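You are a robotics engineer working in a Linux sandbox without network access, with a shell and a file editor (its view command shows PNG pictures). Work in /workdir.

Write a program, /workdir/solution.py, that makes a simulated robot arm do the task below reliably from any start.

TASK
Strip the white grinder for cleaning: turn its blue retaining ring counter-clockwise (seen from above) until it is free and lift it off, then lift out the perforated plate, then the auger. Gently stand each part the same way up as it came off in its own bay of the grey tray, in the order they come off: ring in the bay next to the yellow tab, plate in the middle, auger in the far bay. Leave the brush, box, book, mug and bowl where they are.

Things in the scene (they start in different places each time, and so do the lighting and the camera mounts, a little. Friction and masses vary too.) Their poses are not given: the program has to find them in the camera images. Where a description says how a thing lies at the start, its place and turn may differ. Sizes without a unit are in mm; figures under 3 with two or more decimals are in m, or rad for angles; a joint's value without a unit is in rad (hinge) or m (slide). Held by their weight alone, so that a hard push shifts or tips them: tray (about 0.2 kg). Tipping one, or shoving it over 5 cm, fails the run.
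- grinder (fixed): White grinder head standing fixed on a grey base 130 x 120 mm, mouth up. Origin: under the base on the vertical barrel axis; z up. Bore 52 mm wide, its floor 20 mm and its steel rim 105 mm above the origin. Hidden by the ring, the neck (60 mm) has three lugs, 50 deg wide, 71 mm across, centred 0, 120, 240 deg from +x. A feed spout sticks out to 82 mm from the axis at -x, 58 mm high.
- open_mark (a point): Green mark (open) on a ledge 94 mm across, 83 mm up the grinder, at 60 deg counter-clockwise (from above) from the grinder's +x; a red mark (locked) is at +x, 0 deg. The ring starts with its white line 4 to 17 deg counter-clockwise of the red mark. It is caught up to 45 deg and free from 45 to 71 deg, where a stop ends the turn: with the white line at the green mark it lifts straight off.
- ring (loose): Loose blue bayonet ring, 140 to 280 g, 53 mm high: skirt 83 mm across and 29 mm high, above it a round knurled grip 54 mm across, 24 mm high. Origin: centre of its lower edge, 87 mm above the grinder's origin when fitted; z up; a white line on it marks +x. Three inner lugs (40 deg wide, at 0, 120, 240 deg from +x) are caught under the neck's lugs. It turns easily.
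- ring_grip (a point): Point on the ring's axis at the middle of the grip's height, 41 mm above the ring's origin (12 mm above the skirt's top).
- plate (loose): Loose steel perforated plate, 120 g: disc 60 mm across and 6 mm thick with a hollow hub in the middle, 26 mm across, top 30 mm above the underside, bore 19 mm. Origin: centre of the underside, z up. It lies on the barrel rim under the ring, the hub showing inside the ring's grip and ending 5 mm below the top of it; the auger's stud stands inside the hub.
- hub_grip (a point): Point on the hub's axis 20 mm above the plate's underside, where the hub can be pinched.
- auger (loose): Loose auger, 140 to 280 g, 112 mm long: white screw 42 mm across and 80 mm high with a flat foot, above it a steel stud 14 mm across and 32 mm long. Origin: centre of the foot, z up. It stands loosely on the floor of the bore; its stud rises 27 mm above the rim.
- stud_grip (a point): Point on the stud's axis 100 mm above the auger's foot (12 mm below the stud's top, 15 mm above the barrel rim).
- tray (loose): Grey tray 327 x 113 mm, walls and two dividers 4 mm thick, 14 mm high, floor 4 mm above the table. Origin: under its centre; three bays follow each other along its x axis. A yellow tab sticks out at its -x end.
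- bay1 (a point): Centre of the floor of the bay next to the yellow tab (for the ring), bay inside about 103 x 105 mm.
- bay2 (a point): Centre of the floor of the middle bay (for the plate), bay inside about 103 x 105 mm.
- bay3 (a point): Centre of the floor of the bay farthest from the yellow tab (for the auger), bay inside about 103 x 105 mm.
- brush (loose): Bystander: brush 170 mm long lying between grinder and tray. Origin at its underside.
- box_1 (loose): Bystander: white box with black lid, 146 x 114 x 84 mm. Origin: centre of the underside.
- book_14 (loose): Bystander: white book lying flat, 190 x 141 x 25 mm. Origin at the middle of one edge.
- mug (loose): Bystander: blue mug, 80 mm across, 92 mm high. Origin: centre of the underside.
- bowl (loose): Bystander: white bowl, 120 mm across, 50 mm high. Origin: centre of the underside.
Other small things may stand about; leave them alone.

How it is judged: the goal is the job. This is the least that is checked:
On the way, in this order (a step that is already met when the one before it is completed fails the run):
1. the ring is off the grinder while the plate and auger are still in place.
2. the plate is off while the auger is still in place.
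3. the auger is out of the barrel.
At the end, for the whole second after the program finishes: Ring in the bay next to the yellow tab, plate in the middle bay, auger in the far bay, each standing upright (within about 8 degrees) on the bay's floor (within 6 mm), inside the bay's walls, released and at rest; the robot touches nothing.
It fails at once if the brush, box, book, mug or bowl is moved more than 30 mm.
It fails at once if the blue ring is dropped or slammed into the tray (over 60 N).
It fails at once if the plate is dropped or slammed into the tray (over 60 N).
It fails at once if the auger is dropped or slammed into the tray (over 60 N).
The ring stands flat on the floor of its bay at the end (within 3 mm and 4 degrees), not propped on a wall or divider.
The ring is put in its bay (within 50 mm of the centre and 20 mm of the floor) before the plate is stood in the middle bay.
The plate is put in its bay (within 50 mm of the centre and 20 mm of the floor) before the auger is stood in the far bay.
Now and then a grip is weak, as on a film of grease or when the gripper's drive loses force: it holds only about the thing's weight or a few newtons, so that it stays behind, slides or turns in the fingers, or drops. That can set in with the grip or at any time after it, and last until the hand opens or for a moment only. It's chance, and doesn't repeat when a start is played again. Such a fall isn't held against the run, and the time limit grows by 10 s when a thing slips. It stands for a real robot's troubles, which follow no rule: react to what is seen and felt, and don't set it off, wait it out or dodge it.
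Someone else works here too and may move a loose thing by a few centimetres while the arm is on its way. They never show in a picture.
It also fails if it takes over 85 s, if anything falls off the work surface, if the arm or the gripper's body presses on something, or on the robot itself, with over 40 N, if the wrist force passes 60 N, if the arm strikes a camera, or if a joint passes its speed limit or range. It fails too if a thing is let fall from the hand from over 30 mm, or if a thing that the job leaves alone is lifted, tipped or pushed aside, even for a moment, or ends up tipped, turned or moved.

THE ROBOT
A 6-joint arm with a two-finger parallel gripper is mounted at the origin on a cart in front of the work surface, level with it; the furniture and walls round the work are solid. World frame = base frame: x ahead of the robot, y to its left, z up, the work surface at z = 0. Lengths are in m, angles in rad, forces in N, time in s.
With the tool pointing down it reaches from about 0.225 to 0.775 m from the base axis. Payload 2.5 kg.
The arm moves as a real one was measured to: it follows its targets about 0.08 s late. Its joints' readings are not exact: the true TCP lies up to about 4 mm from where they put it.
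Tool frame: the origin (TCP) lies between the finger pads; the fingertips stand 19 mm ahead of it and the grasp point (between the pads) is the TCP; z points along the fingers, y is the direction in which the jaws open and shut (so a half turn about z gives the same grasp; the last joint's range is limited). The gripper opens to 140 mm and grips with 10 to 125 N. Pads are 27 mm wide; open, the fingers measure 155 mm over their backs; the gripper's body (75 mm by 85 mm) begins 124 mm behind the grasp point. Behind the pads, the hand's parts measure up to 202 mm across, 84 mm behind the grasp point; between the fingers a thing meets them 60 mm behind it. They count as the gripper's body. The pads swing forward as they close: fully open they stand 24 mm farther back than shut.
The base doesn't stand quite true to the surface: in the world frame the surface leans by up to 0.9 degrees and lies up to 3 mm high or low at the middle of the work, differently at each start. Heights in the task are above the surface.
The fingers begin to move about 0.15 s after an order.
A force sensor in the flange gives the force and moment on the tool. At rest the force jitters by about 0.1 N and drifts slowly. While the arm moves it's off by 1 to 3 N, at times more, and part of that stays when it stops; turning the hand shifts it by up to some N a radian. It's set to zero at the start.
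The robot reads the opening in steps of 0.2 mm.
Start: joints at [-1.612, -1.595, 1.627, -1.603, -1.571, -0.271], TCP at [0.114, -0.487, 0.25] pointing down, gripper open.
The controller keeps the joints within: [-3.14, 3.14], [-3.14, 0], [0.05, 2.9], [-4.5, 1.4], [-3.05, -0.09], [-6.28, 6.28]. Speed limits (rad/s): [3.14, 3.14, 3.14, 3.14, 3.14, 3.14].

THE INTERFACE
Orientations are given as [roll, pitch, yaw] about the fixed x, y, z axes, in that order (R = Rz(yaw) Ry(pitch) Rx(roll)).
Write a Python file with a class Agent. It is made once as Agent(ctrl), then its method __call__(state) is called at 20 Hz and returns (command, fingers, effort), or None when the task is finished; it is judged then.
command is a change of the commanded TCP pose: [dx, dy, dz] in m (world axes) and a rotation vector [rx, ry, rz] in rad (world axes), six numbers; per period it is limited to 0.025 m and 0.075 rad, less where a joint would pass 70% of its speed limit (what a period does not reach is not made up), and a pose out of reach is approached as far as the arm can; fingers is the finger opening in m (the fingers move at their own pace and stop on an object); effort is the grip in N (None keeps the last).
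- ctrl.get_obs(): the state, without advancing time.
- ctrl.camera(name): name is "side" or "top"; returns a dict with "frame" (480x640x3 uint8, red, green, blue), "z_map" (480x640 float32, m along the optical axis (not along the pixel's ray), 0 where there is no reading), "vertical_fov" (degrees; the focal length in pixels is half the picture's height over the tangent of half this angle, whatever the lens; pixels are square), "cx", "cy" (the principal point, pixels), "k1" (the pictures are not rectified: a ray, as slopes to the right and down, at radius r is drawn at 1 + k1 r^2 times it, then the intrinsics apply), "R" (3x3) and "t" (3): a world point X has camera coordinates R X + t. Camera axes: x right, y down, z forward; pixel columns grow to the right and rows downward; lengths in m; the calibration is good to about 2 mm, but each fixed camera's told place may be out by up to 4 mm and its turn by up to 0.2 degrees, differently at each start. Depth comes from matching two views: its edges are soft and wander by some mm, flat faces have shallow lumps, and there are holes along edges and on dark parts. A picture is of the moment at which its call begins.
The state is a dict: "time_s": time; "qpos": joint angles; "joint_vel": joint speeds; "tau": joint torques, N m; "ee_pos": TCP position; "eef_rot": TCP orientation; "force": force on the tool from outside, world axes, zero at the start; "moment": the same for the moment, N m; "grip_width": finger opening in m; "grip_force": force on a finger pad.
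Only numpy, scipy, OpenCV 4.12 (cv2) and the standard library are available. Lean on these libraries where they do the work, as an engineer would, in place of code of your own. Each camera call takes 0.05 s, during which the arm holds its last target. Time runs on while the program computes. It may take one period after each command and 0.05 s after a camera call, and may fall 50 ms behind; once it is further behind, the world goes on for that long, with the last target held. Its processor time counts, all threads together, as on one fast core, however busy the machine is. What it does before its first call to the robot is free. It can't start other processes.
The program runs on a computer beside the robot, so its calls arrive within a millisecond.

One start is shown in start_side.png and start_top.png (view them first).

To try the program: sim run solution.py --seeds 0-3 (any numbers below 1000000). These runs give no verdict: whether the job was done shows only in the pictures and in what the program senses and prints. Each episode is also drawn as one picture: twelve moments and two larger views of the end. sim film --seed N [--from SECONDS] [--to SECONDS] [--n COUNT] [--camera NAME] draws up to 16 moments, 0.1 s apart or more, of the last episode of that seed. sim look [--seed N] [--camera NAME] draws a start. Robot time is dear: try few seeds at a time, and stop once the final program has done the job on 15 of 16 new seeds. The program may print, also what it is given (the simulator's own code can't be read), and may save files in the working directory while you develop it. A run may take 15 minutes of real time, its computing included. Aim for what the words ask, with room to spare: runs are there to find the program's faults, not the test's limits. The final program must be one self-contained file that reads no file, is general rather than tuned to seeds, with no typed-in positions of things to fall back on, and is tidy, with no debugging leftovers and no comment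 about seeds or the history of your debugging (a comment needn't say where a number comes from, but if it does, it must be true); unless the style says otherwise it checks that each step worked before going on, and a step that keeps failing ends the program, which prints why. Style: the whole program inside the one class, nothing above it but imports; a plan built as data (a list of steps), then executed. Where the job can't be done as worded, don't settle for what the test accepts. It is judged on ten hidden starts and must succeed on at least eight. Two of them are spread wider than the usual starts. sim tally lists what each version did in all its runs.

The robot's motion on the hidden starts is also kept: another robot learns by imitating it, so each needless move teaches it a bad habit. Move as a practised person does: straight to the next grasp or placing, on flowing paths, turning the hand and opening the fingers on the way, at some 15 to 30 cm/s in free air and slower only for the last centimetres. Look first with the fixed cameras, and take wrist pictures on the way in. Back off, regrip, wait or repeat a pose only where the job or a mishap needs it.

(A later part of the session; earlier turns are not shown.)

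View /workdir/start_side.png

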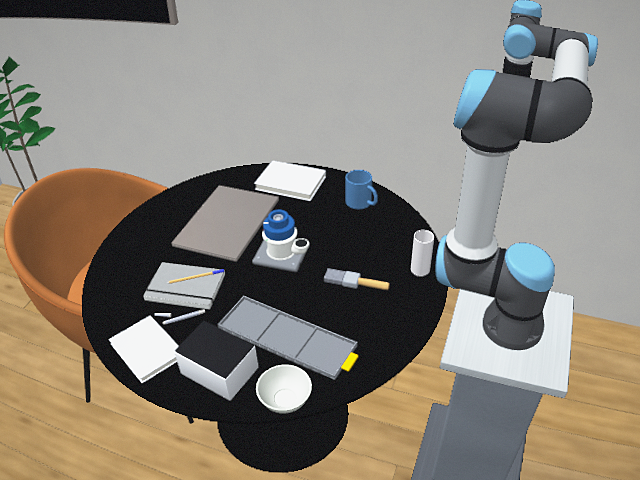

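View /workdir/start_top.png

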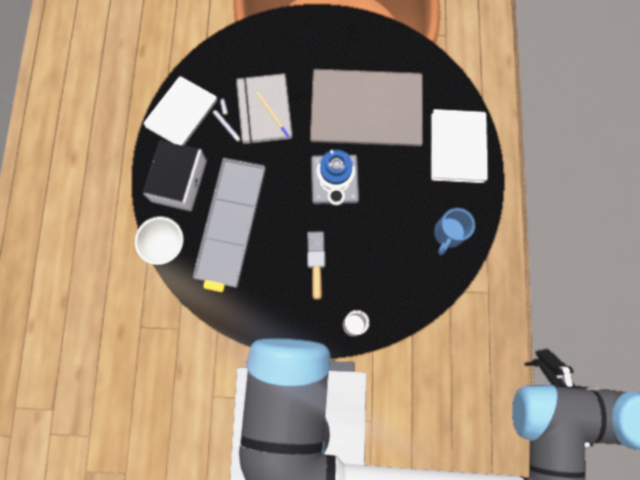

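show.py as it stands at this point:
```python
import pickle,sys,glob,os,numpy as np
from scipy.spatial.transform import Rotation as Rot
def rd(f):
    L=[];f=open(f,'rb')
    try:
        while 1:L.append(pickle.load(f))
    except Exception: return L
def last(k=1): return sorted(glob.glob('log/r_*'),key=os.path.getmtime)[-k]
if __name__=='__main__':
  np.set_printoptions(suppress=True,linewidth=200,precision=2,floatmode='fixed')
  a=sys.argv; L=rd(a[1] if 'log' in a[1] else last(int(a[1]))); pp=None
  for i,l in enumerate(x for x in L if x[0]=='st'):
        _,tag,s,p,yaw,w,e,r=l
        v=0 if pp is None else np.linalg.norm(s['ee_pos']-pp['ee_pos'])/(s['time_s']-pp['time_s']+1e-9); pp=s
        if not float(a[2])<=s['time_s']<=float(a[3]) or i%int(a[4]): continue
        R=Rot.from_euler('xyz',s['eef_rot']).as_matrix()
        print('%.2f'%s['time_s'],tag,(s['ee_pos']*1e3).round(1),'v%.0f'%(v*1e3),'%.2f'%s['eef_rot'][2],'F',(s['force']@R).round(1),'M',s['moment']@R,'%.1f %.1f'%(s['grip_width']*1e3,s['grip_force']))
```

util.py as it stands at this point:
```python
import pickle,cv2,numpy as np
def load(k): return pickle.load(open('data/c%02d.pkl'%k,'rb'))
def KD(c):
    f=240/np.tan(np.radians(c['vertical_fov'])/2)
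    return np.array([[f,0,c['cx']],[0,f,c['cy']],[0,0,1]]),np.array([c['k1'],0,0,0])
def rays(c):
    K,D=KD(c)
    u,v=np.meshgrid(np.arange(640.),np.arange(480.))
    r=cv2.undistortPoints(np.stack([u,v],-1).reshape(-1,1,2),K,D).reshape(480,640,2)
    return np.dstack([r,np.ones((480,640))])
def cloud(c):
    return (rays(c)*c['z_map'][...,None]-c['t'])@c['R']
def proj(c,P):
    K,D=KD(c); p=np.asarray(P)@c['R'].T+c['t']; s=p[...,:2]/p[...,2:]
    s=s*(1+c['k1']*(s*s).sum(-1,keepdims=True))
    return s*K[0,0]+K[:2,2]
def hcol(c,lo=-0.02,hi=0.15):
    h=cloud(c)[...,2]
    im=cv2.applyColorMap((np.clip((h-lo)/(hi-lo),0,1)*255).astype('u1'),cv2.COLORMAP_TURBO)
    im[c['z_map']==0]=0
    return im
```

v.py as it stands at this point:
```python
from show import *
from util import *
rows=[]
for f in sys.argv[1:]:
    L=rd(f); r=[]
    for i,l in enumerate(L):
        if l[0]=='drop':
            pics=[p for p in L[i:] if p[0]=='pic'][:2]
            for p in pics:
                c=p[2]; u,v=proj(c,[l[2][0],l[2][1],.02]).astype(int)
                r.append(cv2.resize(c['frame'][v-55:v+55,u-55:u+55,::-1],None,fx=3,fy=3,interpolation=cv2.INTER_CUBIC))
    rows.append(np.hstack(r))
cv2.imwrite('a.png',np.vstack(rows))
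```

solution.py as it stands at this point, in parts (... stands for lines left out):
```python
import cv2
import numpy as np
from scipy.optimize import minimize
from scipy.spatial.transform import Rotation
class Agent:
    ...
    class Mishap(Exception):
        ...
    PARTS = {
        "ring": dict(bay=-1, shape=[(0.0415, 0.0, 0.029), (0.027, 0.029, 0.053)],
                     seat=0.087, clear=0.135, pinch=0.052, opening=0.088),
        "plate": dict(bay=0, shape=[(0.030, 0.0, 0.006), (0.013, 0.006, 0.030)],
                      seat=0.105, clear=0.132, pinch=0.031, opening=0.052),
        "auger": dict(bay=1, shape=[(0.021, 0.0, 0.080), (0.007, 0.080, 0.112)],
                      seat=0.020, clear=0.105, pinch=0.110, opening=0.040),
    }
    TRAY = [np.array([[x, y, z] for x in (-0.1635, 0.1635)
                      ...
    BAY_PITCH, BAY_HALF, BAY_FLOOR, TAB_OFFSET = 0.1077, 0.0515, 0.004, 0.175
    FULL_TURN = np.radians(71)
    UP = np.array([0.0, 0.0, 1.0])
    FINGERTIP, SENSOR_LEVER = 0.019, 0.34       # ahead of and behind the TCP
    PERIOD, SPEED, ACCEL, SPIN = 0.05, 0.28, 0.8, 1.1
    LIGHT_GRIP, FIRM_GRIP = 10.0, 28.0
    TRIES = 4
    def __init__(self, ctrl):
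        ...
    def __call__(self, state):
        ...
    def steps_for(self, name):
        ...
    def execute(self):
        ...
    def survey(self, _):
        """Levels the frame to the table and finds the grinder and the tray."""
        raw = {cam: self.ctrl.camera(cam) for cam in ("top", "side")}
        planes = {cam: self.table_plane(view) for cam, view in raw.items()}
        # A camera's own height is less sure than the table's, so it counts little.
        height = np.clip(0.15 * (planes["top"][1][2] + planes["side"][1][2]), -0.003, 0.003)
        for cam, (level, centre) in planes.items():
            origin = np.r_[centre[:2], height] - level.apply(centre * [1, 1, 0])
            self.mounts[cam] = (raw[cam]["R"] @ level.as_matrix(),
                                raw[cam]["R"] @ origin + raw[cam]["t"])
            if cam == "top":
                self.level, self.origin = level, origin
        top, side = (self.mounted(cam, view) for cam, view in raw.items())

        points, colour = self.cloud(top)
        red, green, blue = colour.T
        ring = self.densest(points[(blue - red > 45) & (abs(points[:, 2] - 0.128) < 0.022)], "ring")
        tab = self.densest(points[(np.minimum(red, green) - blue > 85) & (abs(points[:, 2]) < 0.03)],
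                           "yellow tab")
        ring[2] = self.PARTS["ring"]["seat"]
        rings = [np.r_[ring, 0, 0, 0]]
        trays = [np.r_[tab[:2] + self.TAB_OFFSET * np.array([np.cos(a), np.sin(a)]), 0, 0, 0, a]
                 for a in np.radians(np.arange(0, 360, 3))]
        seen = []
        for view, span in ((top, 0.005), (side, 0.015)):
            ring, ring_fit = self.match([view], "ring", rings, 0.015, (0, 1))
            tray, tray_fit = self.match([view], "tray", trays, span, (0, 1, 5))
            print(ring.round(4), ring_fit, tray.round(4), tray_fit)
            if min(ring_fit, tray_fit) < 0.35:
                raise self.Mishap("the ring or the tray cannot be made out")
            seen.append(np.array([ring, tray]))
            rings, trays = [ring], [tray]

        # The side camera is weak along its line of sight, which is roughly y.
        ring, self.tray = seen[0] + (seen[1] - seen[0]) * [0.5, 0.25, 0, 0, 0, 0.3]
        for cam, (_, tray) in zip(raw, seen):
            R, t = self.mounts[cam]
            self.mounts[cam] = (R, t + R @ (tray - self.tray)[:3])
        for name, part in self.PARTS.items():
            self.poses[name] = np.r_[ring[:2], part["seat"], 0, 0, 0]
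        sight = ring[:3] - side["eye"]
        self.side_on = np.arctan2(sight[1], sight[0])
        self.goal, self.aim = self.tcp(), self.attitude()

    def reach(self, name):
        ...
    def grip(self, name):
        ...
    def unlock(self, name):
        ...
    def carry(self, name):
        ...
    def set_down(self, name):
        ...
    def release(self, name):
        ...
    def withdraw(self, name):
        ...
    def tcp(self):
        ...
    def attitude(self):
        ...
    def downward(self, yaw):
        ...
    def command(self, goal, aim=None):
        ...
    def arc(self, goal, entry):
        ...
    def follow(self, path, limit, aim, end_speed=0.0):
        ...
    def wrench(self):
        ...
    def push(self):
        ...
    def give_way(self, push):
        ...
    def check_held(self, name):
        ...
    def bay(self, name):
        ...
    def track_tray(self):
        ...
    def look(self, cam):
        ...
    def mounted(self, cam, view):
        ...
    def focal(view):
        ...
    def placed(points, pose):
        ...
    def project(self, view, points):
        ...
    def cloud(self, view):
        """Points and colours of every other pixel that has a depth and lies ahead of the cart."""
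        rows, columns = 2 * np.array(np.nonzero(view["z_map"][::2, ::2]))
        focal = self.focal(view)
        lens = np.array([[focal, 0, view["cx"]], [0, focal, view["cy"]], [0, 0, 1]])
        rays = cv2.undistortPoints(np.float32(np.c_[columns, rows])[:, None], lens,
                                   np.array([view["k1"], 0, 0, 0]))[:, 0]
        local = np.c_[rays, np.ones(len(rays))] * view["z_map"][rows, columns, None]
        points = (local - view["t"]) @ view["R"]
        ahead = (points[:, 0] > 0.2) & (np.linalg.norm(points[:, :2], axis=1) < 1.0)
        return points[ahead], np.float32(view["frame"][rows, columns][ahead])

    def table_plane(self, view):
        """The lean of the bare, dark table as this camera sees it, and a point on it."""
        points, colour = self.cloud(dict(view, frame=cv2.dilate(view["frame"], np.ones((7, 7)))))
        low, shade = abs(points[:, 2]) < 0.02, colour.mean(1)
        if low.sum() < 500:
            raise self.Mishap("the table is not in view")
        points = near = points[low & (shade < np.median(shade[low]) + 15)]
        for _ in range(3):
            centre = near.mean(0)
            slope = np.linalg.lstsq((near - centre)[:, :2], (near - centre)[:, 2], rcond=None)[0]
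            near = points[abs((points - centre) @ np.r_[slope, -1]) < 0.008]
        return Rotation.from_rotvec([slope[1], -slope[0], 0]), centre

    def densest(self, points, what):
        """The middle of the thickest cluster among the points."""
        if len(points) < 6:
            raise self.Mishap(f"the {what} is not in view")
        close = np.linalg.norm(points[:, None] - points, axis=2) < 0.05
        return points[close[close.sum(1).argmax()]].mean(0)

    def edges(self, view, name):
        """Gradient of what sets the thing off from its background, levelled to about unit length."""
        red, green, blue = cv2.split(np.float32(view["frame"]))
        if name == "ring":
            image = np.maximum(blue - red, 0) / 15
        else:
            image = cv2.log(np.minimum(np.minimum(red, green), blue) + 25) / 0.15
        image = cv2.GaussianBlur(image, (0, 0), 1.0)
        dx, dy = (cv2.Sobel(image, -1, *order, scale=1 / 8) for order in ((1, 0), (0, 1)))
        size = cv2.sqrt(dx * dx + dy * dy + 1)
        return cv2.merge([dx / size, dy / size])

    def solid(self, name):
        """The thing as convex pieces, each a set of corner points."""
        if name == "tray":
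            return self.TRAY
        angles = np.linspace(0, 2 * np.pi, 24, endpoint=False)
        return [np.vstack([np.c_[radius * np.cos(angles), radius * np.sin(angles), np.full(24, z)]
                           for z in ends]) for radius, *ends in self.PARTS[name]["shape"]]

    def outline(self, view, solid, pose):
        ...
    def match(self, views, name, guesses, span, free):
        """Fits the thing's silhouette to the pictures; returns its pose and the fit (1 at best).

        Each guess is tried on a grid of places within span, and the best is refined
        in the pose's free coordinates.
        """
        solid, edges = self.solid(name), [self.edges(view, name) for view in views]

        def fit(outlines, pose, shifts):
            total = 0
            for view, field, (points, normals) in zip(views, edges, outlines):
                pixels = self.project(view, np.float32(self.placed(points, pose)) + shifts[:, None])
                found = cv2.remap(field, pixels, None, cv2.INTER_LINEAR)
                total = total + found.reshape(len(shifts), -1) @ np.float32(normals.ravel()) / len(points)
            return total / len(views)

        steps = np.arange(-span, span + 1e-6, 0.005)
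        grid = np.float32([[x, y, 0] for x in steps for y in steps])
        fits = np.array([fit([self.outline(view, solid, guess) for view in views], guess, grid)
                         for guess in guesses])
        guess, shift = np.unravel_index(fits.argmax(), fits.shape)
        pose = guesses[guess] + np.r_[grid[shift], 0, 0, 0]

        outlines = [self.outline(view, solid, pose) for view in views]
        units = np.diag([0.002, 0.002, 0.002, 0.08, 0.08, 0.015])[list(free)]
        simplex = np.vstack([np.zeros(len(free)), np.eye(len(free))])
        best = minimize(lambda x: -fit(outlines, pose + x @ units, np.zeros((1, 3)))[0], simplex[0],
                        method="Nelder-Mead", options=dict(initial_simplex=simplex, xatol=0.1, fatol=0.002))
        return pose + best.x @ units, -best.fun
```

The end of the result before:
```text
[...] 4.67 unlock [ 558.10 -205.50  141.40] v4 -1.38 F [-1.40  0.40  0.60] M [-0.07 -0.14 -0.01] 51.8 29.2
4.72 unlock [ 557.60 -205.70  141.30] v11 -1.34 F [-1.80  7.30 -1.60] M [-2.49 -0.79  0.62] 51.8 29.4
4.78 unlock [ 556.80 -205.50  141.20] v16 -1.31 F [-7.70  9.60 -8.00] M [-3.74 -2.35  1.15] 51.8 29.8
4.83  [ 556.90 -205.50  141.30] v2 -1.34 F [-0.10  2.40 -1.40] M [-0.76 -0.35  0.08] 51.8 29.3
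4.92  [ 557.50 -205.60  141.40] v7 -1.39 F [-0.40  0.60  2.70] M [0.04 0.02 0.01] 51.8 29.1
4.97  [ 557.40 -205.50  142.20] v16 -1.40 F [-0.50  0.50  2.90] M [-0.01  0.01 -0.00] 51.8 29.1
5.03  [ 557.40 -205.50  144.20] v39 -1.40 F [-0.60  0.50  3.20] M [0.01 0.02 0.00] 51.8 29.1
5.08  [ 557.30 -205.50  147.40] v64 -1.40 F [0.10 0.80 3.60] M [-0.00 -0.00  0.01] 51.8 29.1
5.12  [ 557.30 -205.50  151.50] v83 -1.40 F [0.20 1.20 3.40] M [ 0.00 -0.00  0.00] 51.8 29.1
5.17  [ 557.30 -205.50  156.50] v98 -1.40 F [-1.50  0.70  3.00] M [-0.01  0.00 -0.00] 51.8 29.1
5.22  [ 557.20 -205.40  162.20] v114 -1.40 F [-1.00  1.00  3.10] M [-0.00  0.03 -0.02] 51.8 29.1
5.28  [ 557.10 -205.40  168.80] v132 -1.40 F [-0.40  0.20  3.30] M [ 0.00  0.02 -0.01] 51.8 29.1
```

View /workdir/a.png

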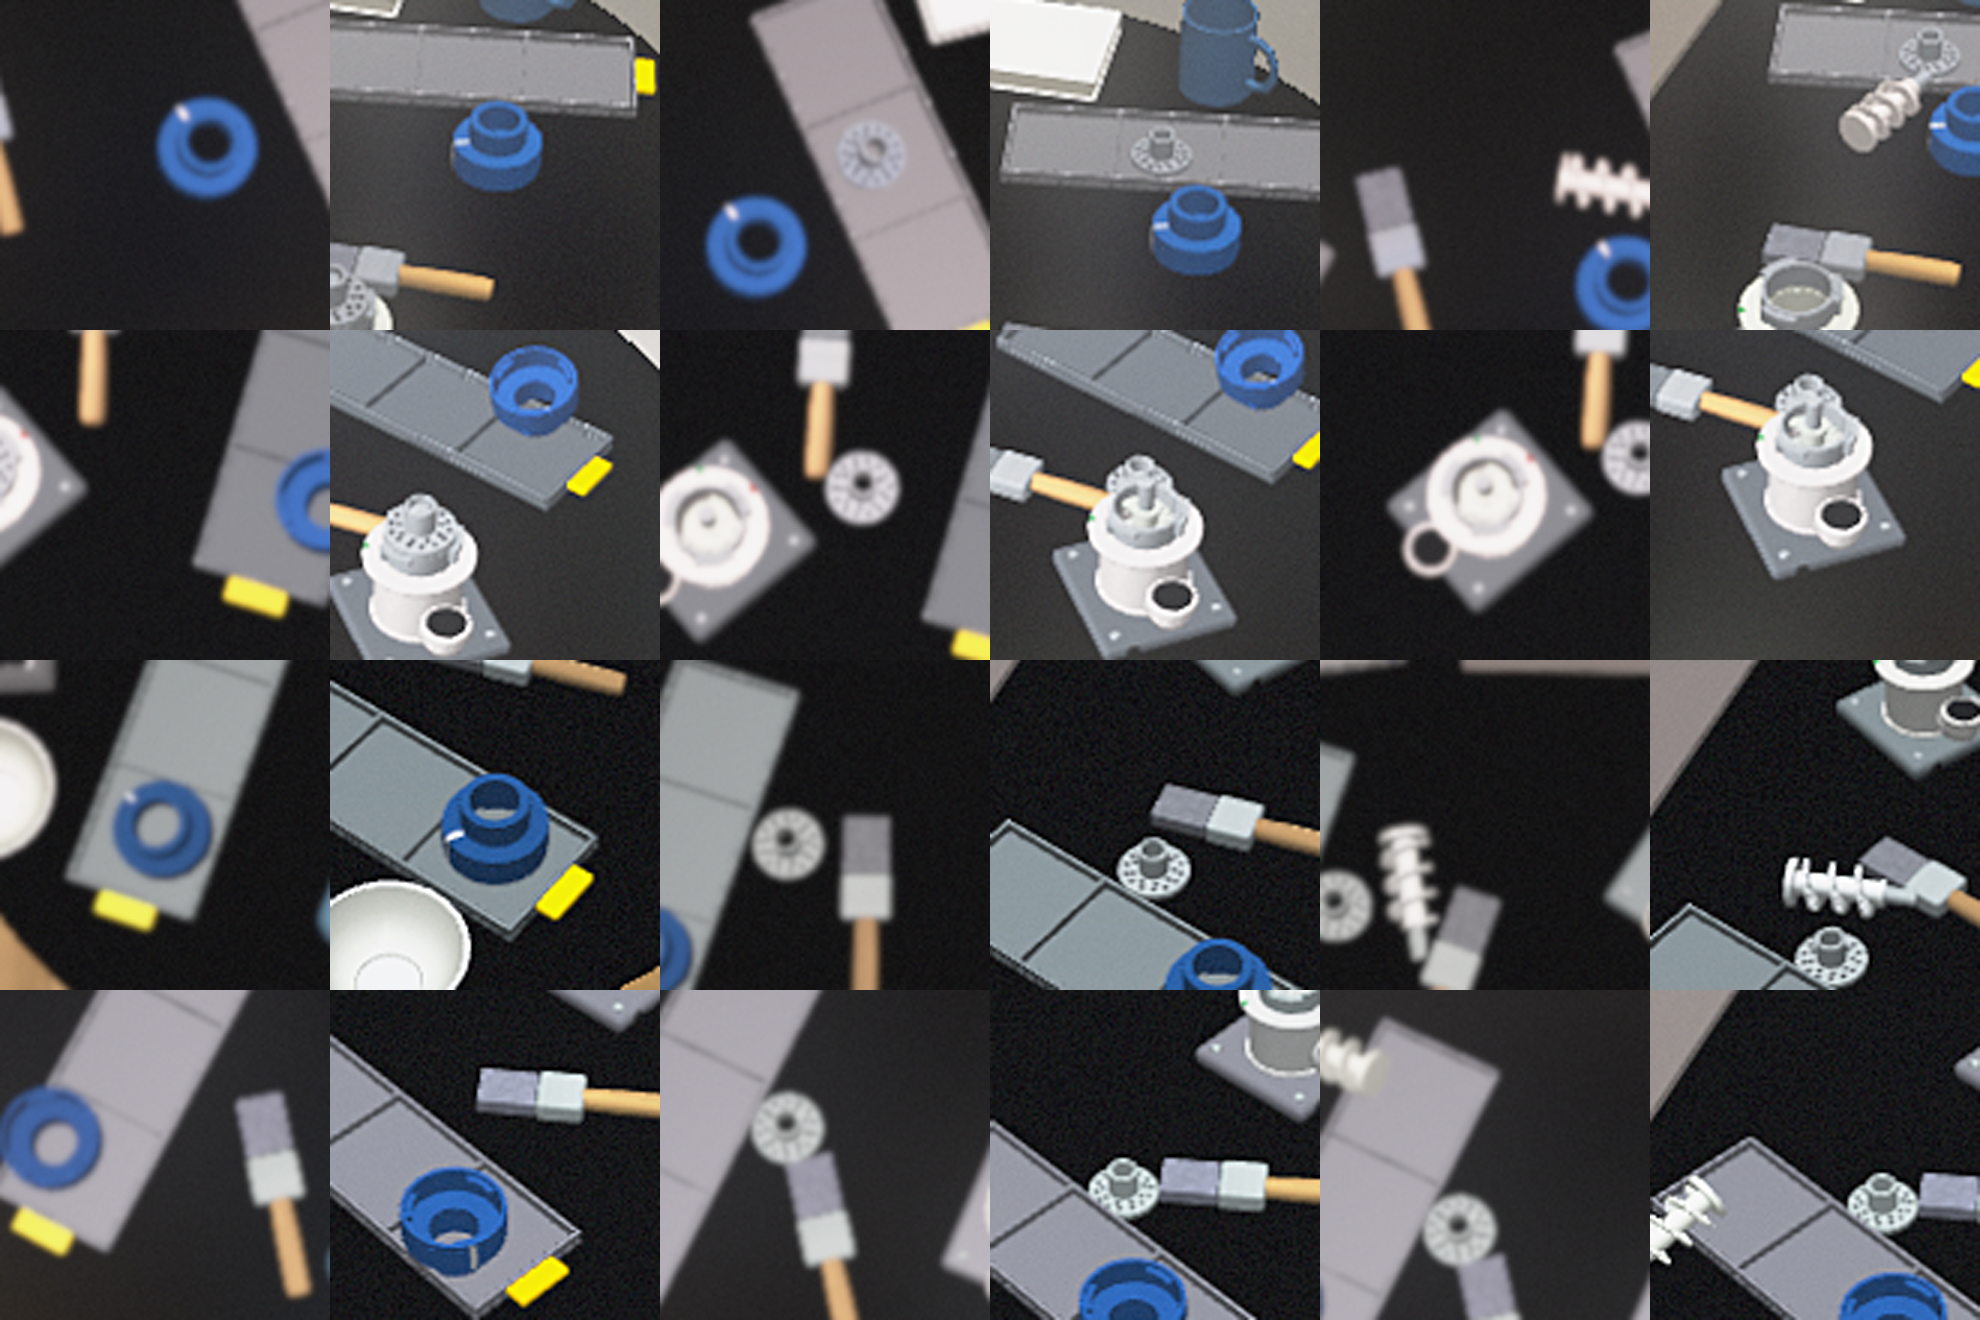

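```bash
cd /workdir; cat > v.py <<'E'
from show import *
from util import *
rows=[]
for f in sorted(glob.glob('log/r_1799217686*')):
    L=rd(f); r=[]
    ref=[p for p in L if p[0]=='pic'][:2]
    i=[i for i,l in enumerate(L) if l[0]=='drop'][-1]
    pics=[p for p in L[i:] if p[0]=='pic'][:2]
    for p,q in zip(pics,ref):
        c=dict(p[2]); c['R'],c['t']=p[4][p[1]]
        d=cv2.GaussianBlur(c['frame'].astype('f4')-q[2]['frame'],(0,0),1.5)
        print(np.median(d.reshape(-1,3),0),np.percentile(abs(d).max(2),[50,70]))
        r+= [np.clip(abs(d)*4,0,255).astype('u1')[70:370,130:530], hcol(c,-.01,.06)[70:370,130:530]]
    rows.append(np.hstack(r))
cv2.imwrite('a.png',np.vstack(rows))
E
python3 v.py
```

View /workdir/a.png

```text
[-8.105792  -7.508482  -6.5949154] [11.16835642 12.27571287]
[5.246672  4.8793745 3.8910263] [5.47355461 6.17175341]
[-22.50423  -21.270851 -15.712086] [23.14587784 24.86905422]
[-1.91559   -1.8557159 -1.654251 ] [2.40026271 2.81837711]
[-10.823471 -10.090794  -9.260372] [14.83416224 16.49884453]
[1.404082  1.3021326 1.130601 ] [1.67778915 1.99318291]
[-12.050072 -10.829054 -10.303249] [18.27302933 19.85603619]
[1.836684  1.7573826 1.5659888] [2.14086676 2.76945419]
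```

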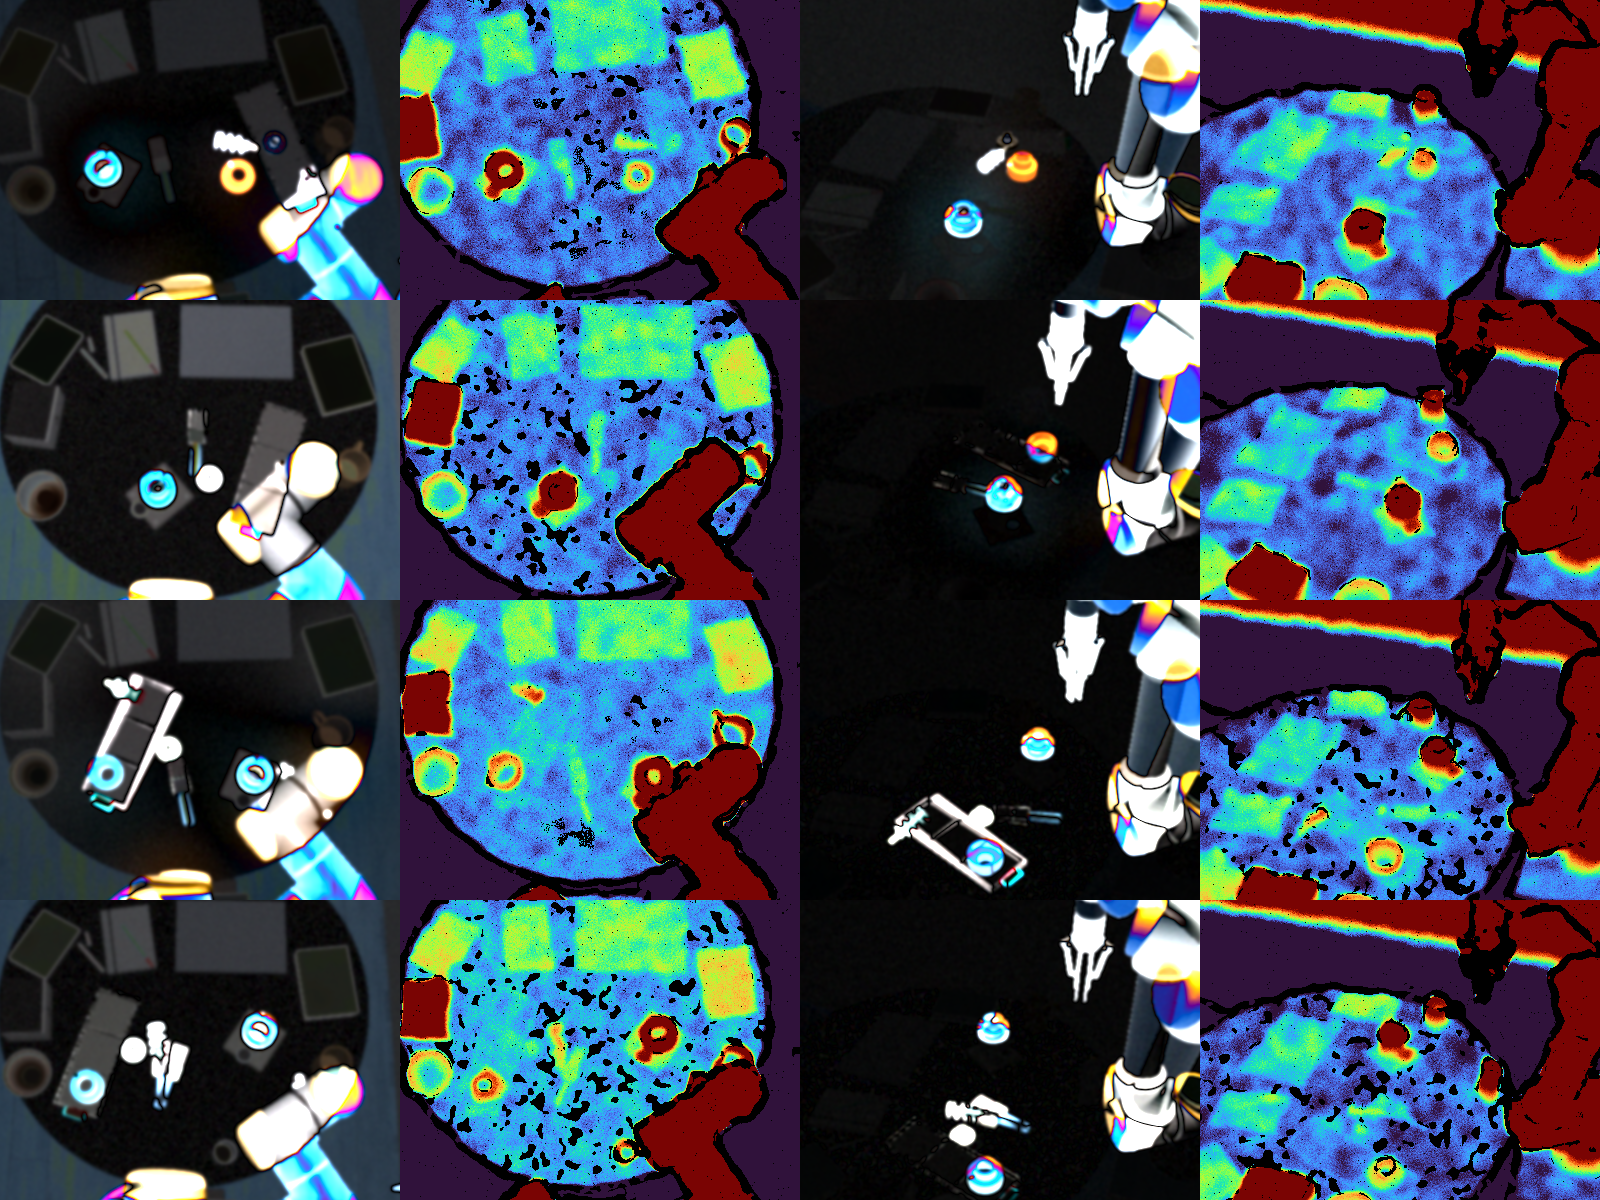

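```bash
cd /workdir; cat > solution.py <<'E'
import cv2
import numpy as np
from scipy.optimize import minimize
from scipy.spatial.transform import Rotation


class Agent:
    """Strips the grinder and stands its ring, plate and auger in the tray.

    The plan is a list of (step, part). A step yields one command a period and
    raises Mishap when its check fails; a remedy is then spliced into the plan.
    All geometry is in the table frame, which is the world frame levelled to the
    work surface. The pose of a thing is its origin and a rotation vector.
    """

    class Mishap(Exception):
        """A step did not work; remedy lists the steps that take the part from here to its bay."""

        def __init__(self, why, remedy=None):
            super().__init__(why)
            self.remedy = remedy

    # shape: body and handle as cylinders (radius, from, to); seat: height when fitted;
    # clear: height of what it must be lifted over; bay: place along the tray.
    PARTS = {
        "ring": dict(shape=[(0.0415, 0.0, 0.029), (0.027, 0.029, 0.053)], seat=0.087, clear=0.135, bay=-1),
        "plate": dict(shape=[(0.030, 0.0, 0.006), (0.013, 0.006, 0.030)], seat=0.105, clear=0.132, bay=0),
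        "auger": dict(shape=[(0.021, 0.0, 0.080), (0.007, 0.080, 0.112)], seat=0.020, clear=0.105, bay=1),
    }
    PINCH = {"ring": 0.052, "plate": 0.031, "auger": 0.110}     # TCP above the part's origin
    TRAY = np.array([[x, y, z] for x in (-0.1635, 0.1635) for y in (-0.0565, 0.0565) for z in (0.0, 0.014)])
    BAY_PITCH, BAY_HALF, BAY_FLOOR, TAB_OFFSET = 0.1077, 0.0515, 0.004, 0.175
    FULL_TURN = np.radians(71)
    UP = np.array([0.0, 0.0, 1.0])
    FINGERTIP, PAD_HALF, SENSOR_LEVER = 0.019, 0.0135, 0.34
    PERIOD, SPEED, ACCEL, SPIN = 0.05, 0.28, 0.8, 1.0
    LIGHT_GRIP, FIRM_GRIP, TIGHT_GRIP = 10.0, 28.0, 80.0
    TRIES = 5

    FETCH = ["reach", "grip", "unlock", "carry", "set_down", "release"]
    REGRIP = ["let_go"] + FETCH[1:]
    RETURN = ["let_go"] + FETCH
    SEARCH = ["let_go", "find"] + FETCH

    def __init__(self, ctrl):
        self.ctrl = ctrl
        self.plan = ([("survey", "scene")]
                     + [(step, name) for name in self.PARTS for step in self.FETCH
                        if step != "unlock" or name == "ring"]
                     + [("withdraw", "hand")])
        self.origin, self.level = np.zeros(3), Rotation.identity()
        self.mounts, self.poses, self.jaw_lines = {}, {}, []
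        self.fitted, self.locked = set(self.PARTS), {"ring"}
        self.obstacles = None
        self.fingers, self.effort = 0.14, self.LIGHT_GRIP
        self.speed, self.rise_to = 0.0, None
        self.program = self.execute()

    def __call__(self, state):
        self.state = state
        return next(self.program, None)

    def execute(self):
        failures = []
        while self.plan:
            step, name = self.plan.pop(0)
            try:
                yield from getattr(self, step)(name) or ()
            except self.Mishap as mishap:
                print(f"{self.state['time_s']:.1f} s, {step} {name}: {mishap}")
                failures.append((step, name))
                if failures.count((step, name)) >= self.TRIES:
                    print(f"Giving up: {step} {name} failed {self.TRIES} times, last because {mishap}.")
                    return
                self.replan(name, [step] if mishap.remedy is None else mishap.remedy)

    def replan(self, name, steps):
        """Replaces what is left of the plan for this part."""
        self.plan = [(step, name) for step in steps] + [item for item in self.plan if item[1] != name]

    # --------------------------------------------------------------- the steps

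    def survey(self, _):
        """Levels the frame to the table and finds the grinder and the tray."""
        raw = {cam: self.ctrl.camera(cam) for cam in ("top", "side")}
        planes = {cam: self.table_plane(view) for cam, view in raw.items()}
        # The table's stated height is surer than a camera's measure of it.
        height = np.clip(0.15 * (planes["top"][1][2] + planes["side"][1][2]), -0.003, 0.003)
        for cam, (level, centre) in planes.items():
            origin = np.r_[centre[:2], height] - level.apply(centre * [1, 1, 0])
            self.mounts[cam] = (raw[cam]["R"] @ level.as_matrix(), raw[cam]["R"] @ origin + raw[cam]["t"])
            if cam == "top":
                self.level, self.origin = level, origin
        top, side = self.first_views = [self.mounted(cam, view) for cam, view in raw.items()]

        points, colour = self.cloud(top)
        red, green, blue = colour.T
        ring = self.densest(points[(blue - red > 45) & (abs(points[:, 2] - 0.128) < 0.022)], "ring")
        tab = self.densest(points[(np.minimum(red, green) - blue > 85) & (abs(points[:, 2]) < 0.03)], "yellow tab")
        rings = [np.r_[ring[:2], self.PARTS["ring"]["seat"], 0, 0, 0]]
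        trays = [np.r_[tab[:2] + self.TAB_OFFSET * np.array([np.cos(yaw), np.sin(yaw)]), 0, 0, 0, yaw]
                 for yaw in np.radians(np.arange(-180, 180, 3))]
        seen = []
        for view, span in ((top, 0.005), (side, 0.015)):
            ring, ring_fit = self.match([view], "ring", rings, 0.015, (0, 1))
            tray, tray_fit = self.match([view], "tray", trays, span, (0, 1, 5))
            if min(ring_fit, tray_fit) < 0.35:
                raise self.Mishap("the ring or the tray cannot be made out")
            seen.append(np.array([ring, tray]))
            rings, trays = [ring], [tray]

        # The side camera is weak along its line of sight, which is roughly y.
        ring, self.tray = seen[0] + (seen[1] - seen[0]) * [0.5, 0.25, 0, 0, 0, 0.3]
        for cam, (_, tray) in zip(raw, seen):
            R, t = self.mounts[cam]
            self.mounts[cam] = (R, t + R @ (tray - self.tray)[:3])
        self.axis = ring[:2]
        for name, part in self.PARTS.items():
            self.poses[name] = np.r_[self.axis, part["seat"], 0, 0, 0]
        sight = ring[:3] - side["eye"]
        self.side_on = np.arctan2(sight[1], sight[0])
        self.goal, self.aim = self.tcp(), self.attitude()

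    # ------------------------------------------------------- motion and feeling

    def tcp(self):
        return self.level.inv().apply(self.state["ee_pos"] - self.origin)

    def attitude(self):
        return self.level.inv() * Rotation.from_euler("xyz", self.state["eef_rot"])

    # ------------------------------------------------------------------ seeing

    def locate(self, views, name):
        """The pose of a fallen part, from the edges that have appeared since the survey."""
        (radius, _, _), (_, _, length) = self.PARTS[name]["shape"]
        middle = (self.axis + self.bay(name)[:2]) / 2
        compass = np.radians(np.arange(0, 360, 15))
        leans = [np.zeros(3), np.array([np.pi, 0, 0])]
        if name != "plate":
            leans += [np.pi / 2 * np.array([np.cos(a), np.sin(a), 0]) for a in compass]
        for centre, span, floors in ((middle, 0.35, [0.004]), (self.axis, 0.05, [0.087, 0.10, 0.115])):
            guesses = []
            for lean in leans:
                axis = Rotation.from_rotvec(lean).apply(self.UP)
                rest = abs(axis[2]) * length / 2 + np.linalg.norm(axis[:2]) * radius
                guesses += [np.r_[np.r_[centre, floor + rest] - axis * length / 2, lean] for floor in floors]
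            pose, fit = self.match(views, name, guesses, span, (0, 1, 2, 3, 4), self.first_views, 4)
            print(name, pose.round(3), fit)
            if fit > 0.4:
                return pose
        raise self.Mishap("it cannot be seen")

    def bay(self, name):
        return self.placed(np.array([self.PARTS[name]["bay"] * self.BAY_PITCH, 0, self.BAY_FLOOR]), self.tray)

    def track_tray(self, views):
        turns = [self.tray + [0, 0, 0, 0, 0, yaw] for yaw in np.radians(np.arange(-15, 16, 3))]
        tray, fit = self.match(views, "tray", turns, 0.06, (0, 1, 5))
        self.tray = tray

    def look(self, cam):
        return self.mounted(cam, self.ctrl.camera(cam))

    def mounted(self, cam, view):
        R, t = self.mounts[cam]
        return dict(view, R=R, t=t, eye=-R.T @ t)

    @staticmethod
    def focal(view):
        return view["frame"].shape[0] / 2 / np.tan(np.radians(view["vertical_fov"]) / 2)

    @staticmethod
    def placed(points, pose):
        return Rotation.from_rotvec(pose[3:]).apply(points) + pose[:3]

    def project(self, view, points):
        local = np.float32(points) @ np.float32(view["R"].T) + np.float32(view["t"])
        x, y = local[..., 0] / local[..., 2], local[..., 1] / local[..., 2]
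        scale = float(self.focal(view)) * (1 + float(view["k1"]) * (x * x + y * y))
        return np.stack([x * scale + float(view["cx"]), y * scale + float(view["cy"])], -1)

    def cloud(self, view):
        """Points and colours of every other pixel that has a depth and lies ahead of the cart."""
        rows, columns = 2 * np.array(np.nonzero(view["z_map"][::2, ::2]))
        focal = self.focal(view)
        lens = np.array([[focal, 0, view["cx"]], [0, focal, view["cy"]], [0, 0, 1]])
        rays = cv2.undistortPoints(np.float32(np.c_[columns, rows])[:, None], lens,
                                   np.array([view["k1"], 0, 0, 0]))[:, 0]
        local = np.c_[rays, np.ones(len(rays))] * view["z_map"][rows, columns, None]
        points = (local - view["t"]) @ view["R"]
        ahead = (points[:, 0] > 0.2) & (np.linalg.norm(points[:, :2], axis=1) < 1.0)
        return points[ahead], np.float32(view["frame"][rows, columns][ahead])

    def table_plane(self, view):
        """The lean of the bare, dark table as this camera sees it, and a point on it."""
        points, colour = self.cloud(dict(view, frame=cv2.dilate(view["frame"], np.ones((7, 7)))))
        low, shade = abs(points[:, 2]) < 0.02, colour.mean(1)
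        if low.sum() < 500:
            raise self.Mishap("the table is not in view")
        points = near = points[low & (shade < np.median(shade[low]) + 15)]
        for _ in range(3):
            centre = near.mean(0)
            slope = np.linalg.lstsq((near - centre)[:, :2], (near - centre)[:, 2], rcond=None)[0]
            near = points[abs((points - centre) @ np.r_[slope, -1]) < 0.008]
        return Rotation.from_rotvec([slope[1], -slope[0], 0]), centre

    def densest(self, points, what):
        """The middle of the thickest cluster among the points."""
        if len(points) < 6:
            raise self.Mishap(f"the {what} is not in view")
        close = np.linalg.norm(points[:, None] - points, axis=2) < 0.05
        return points[close[close.sum(1).argmax()]].mean(0)

    def edges(self, view, name):
        """Gradient of what sets the thing off from its background, levelled to about unit length."""
        red, green, blue = cv2.split(np.float32(view["frame"]))
        if name == "ring":
            image = np.maximum(blue - red, 0) / 15
        else:
            faint = {"tray": 0.15, "plate": 0.025, "auger": 0.04}[name]
            image = cv2.log(np.minimum(np.minimum(red, green), blue) + 25) / faint
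        image = cv2.GaussianBlur(image, (0, 0), 2.0 if name == "auger" else 1.0)
        dx, dy = (cv2.Sobel(image, -1, *order, scale=1 / 8) for order in ((1, 0), (0, 1)))
        size = cv2.sqrt(dx * dx + dy * dy + 1)
        return cv2.merge([dx / size, dy / size])

    def solid(self, name):
        """The thing as convex pieces, each a set of corner points."""
        if name == "tray":
            return [self.TRAY]
        angles = np.linspace(0, 2 * np.pi, 24, endpoint=False)
        return [np.vstack([np.c_[radius * np.cos(angles), radius * np.sin(angles), np.full(24, z)] for z in ends])
                for radius, *ends in self.PARTS[name]["shape"]]

    def outline(self, view, solid, pose):
        """Points of the solid on its silhouette, with their inward normals in the picture."""
        hulls, pieces = [], []
        for corners in solid:
            pixels = self.project(view, self.placed(corners, pose))
            order = cv2.convexHull(pixels, returnPoints=False)[:, 0]
            order = np.r_[order, order[0]]
            sides = np.diff(pixels[order], axis=0)
            lengths = np.linalg.norm(sides, axis=1)
            along = np.r_[0, np.cumsum(lengths)]
            at = np.arange(0.5, along[-1], max(2.0, along[-1] / 60))
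            side = np.searchsorted(along, at) - 1
            points = np.column_stack([np.interp(at, along, column) for column in corners[order].T])
            pieces.append((points, sides[side, ::-1] * [-1, 1] / lengths[side, None]))
            hulls.append(pixels[order])
        if len(solid) == 1:
            return pieces[0]
        shown = [[cv2.pointPolygonTest(other, tuple(pixel), False) < 0
                  for pixel in self.project(view, self.placed(points, pose)).tolist()]
                 for (points, _), other in zip(pieces, hulls[::-1])]
        return tuple(np.vstack([piece[k][keep] for piece, keep in zip(pieces, shown)]) for k in (0, 1))

    def match(self, views, name, guesses, span, free, before=None, shortlist=1):
        """Fits the thing's silhouette to the views; returns its pose and the fit (1 at best).

        Each guess is tried on a grid of places within span, leaving out edges that were
        there before. The best are refined in the free ones of x, y, z and the turns about
        the thing's own axes.
        """
        solid, edges = self.solid(name), [self.edges(view, name) for view in views]
        fresh = edges if before is None else [now - self.edges(old, name) for now, old in zip(edges, before)]
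        middle = np.vstack(solid).mean(0)
        units = np.diag([0.002, 0.002, 0.002, 0.08, 0.08, 0.015])[list(free)]
        simplex = np.vstack([np.zeros(len(free)), np.eye(len(free))])
        steps = np.arange(-span, span + 1e-6, 0.005)
        grid, here = np.float32([[x, y, 0] for x in steps for y in steps]), np.zeros((1, 3))

        def outlines_at(pose):
            return [self.outline(view, solid, pose) for view in views]

        def fit(fields, outlines, pose, shifts):
            total = 0
            for view, field, (points, normals) in zip(views, fields, outlines):
                pixels = self.project(view, np.float32(self.placed(points, pose)) + shifts[:, None])
                found = cv2.remap(field, pixels, None, cv2.INTER_LINEAR)
                total = total + found.reshape(len(shifts), -1) @ np.float32(normals.ravel()) / len(points)
            return total / len(views)

        def nudged(pose, x):
            change = x @ units
            turn = Rotation.from_rotvec(pose[3:]) * Rotation.from_rotvec(change[3:])
            return np.r_[self.placed(middle, pose) + change[:3] - turn.apply(middle), turn.as_rotvec()]

        def refined(pose):
            for _ in range(1 if before is None else 3):
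                outlines = outlines_at(pose)
                best = minimize(lambda x: -fit(edges, outlines, nudged(pose, x), here)[0], simplex[0],
                                method="Nelder-Mead", options=dict(initial_simplex=simplex, xatol=0.1, fatol=0.002))
                pose = nudged(pose, best.x)
            return pose, fit(fresh, outlines_at(pose), pose, here)[0]

        fits = np.array([fit(fresh, outlines_at(guess), guess, grid) for guess in guesses])
        return max((refined(guesses[k] + np.r_[grid[fits[k].argmax()], 0, 0, 0])
                    for k in np.argsort(-fits.max(1))[:shortlist]), key=lambda result: result[1])
E
cat > offloc.py <<'E'
from show import *
from util import *
import solution,time
from scipy.spatial.transform import Rotation as Rot
class C:
    def __init__(s,d): s.d=d
    def camera(s,n): return s.d[n]
rows=[]
for f in sorted(glob.glob('log/r_1799217686*')):
    L=rd(f); r=[]
    ref=[p for p in L if p[0]=='pic'][:2]
    a=solution.Agent(C({p[1]:p[2] for p in ref})); a.state=[l for l in L if l[0]=='st'][0][2]; a.survey(0)
    for i,l in enumerate(L):
        if l[0]!='drop': continue
        V=[a.mounted(p[1],p[2]) for p in [p for p in L[i:] if p[0]=='pic'][:2]]
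        a.track_tray(V); t=time.process_time()
        try: pose=a.locate(V,l[1])
        except a.Mishap as e: print(e); pose=np.r_[l[2],0,0,0]
        print('   tilt',np.degrees(np.arccos(Rot.from_rotvec(pose[3:]).apply([0,0,1])[2])).round(),'low',a.placed(np.vstack(a.solid(l[1])),pose)[:,2].min().round(4),time.process_time()-t)
        for c in V:
            u,v=proj(c,a.placed(np.array([0,0,.03]),pose)).astype(int)
            im=cv2.resize(c['frame'][v-40:v+40,u-40:u+40,::-1],None,fx=4,fy=4,interpolation=cv2.INTER_CUBIC)
            for q in proj(c,a.placed(a.outline(c,a.solid(l[1]),pose)[0],pose)): cv2.circle(im,tuple(((q-[u-40,v-40]+.5)*4).astype(int)),1,(0,0,255),-1)
            r.append(im)
    rows.append(np.hstack(r))
cv2.imwrite('a.png',np.vstack(rows))
E
OMP_NUM_THREADS=1 python3 offloc.py
```

View /workdir/a.png

```text
ring [ 0.449 -0.166  0.002 -0.04   0.016  0.   ] 0.84918547
   tilt 2.0 low -0.0002 1.356246161
plate [ 0.52  -0.277  0.01   0.097  0.054  0.002] 0.61644447
   tilt 6.0 low 0.0062 0.13564316499999984
auger [ 0.537 -0.118  0.033  1.724 -0.409  0.053] 0.9038779
   tilt 101.0 low -0.0035 1.361432898
ring [ 0.416 -0.231  0.064  2.958 -0.003  0.032] 0.83182025
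   tilt 169.0 low 0.0068 1.3712040239999999
plate [ 0.478 -0.077  0.001 -0.081 -0.548 -0.007] 0.8856061
   tilt 32.0 low -0.0142 0.14029176300000046
auger [ 0.462 -0.05   0.023  1.769  1.172 -0.019] 0.4562475
   tilt 122.0 low -0.0412 1.4346295959999997
ring [ 4.510e-01  1.860e-01  5.900e-02 -3.057e+00 -1.000e-03 -6.900e-02] 0.7877166
   tilt 175.0 low 0.0037 1.4084966900000007
plate [ 0.517  0.031 -0.001  0.156  0.004  0.009] 1.0694927
   tilt 9.0 low -0.0056 0.1589684930000006
auger [ 0.643  0.117  0.07  -1.872  1.205 -0.13 ] 0.6756735
   tilt 127.0 low -0.0036 1.3445425360000005
ring [ 0.433  0.226  0.002  0.147 -0.127  0.002] 0.7445899
   tilt 11.0 low -0.0056 1.324577789000001
plate [ 0.531  0.104 -0.001  0.114  0.076  0.001] 1.2070276
   tilt 8.0 low -0.0053 0.1292973410000009
auger [ 0.534 -0.015  0.017 -0.51  -1.597 -0.082] 0.92954445
   tilt 96.0 low -0.012 1.3817018660000002
```

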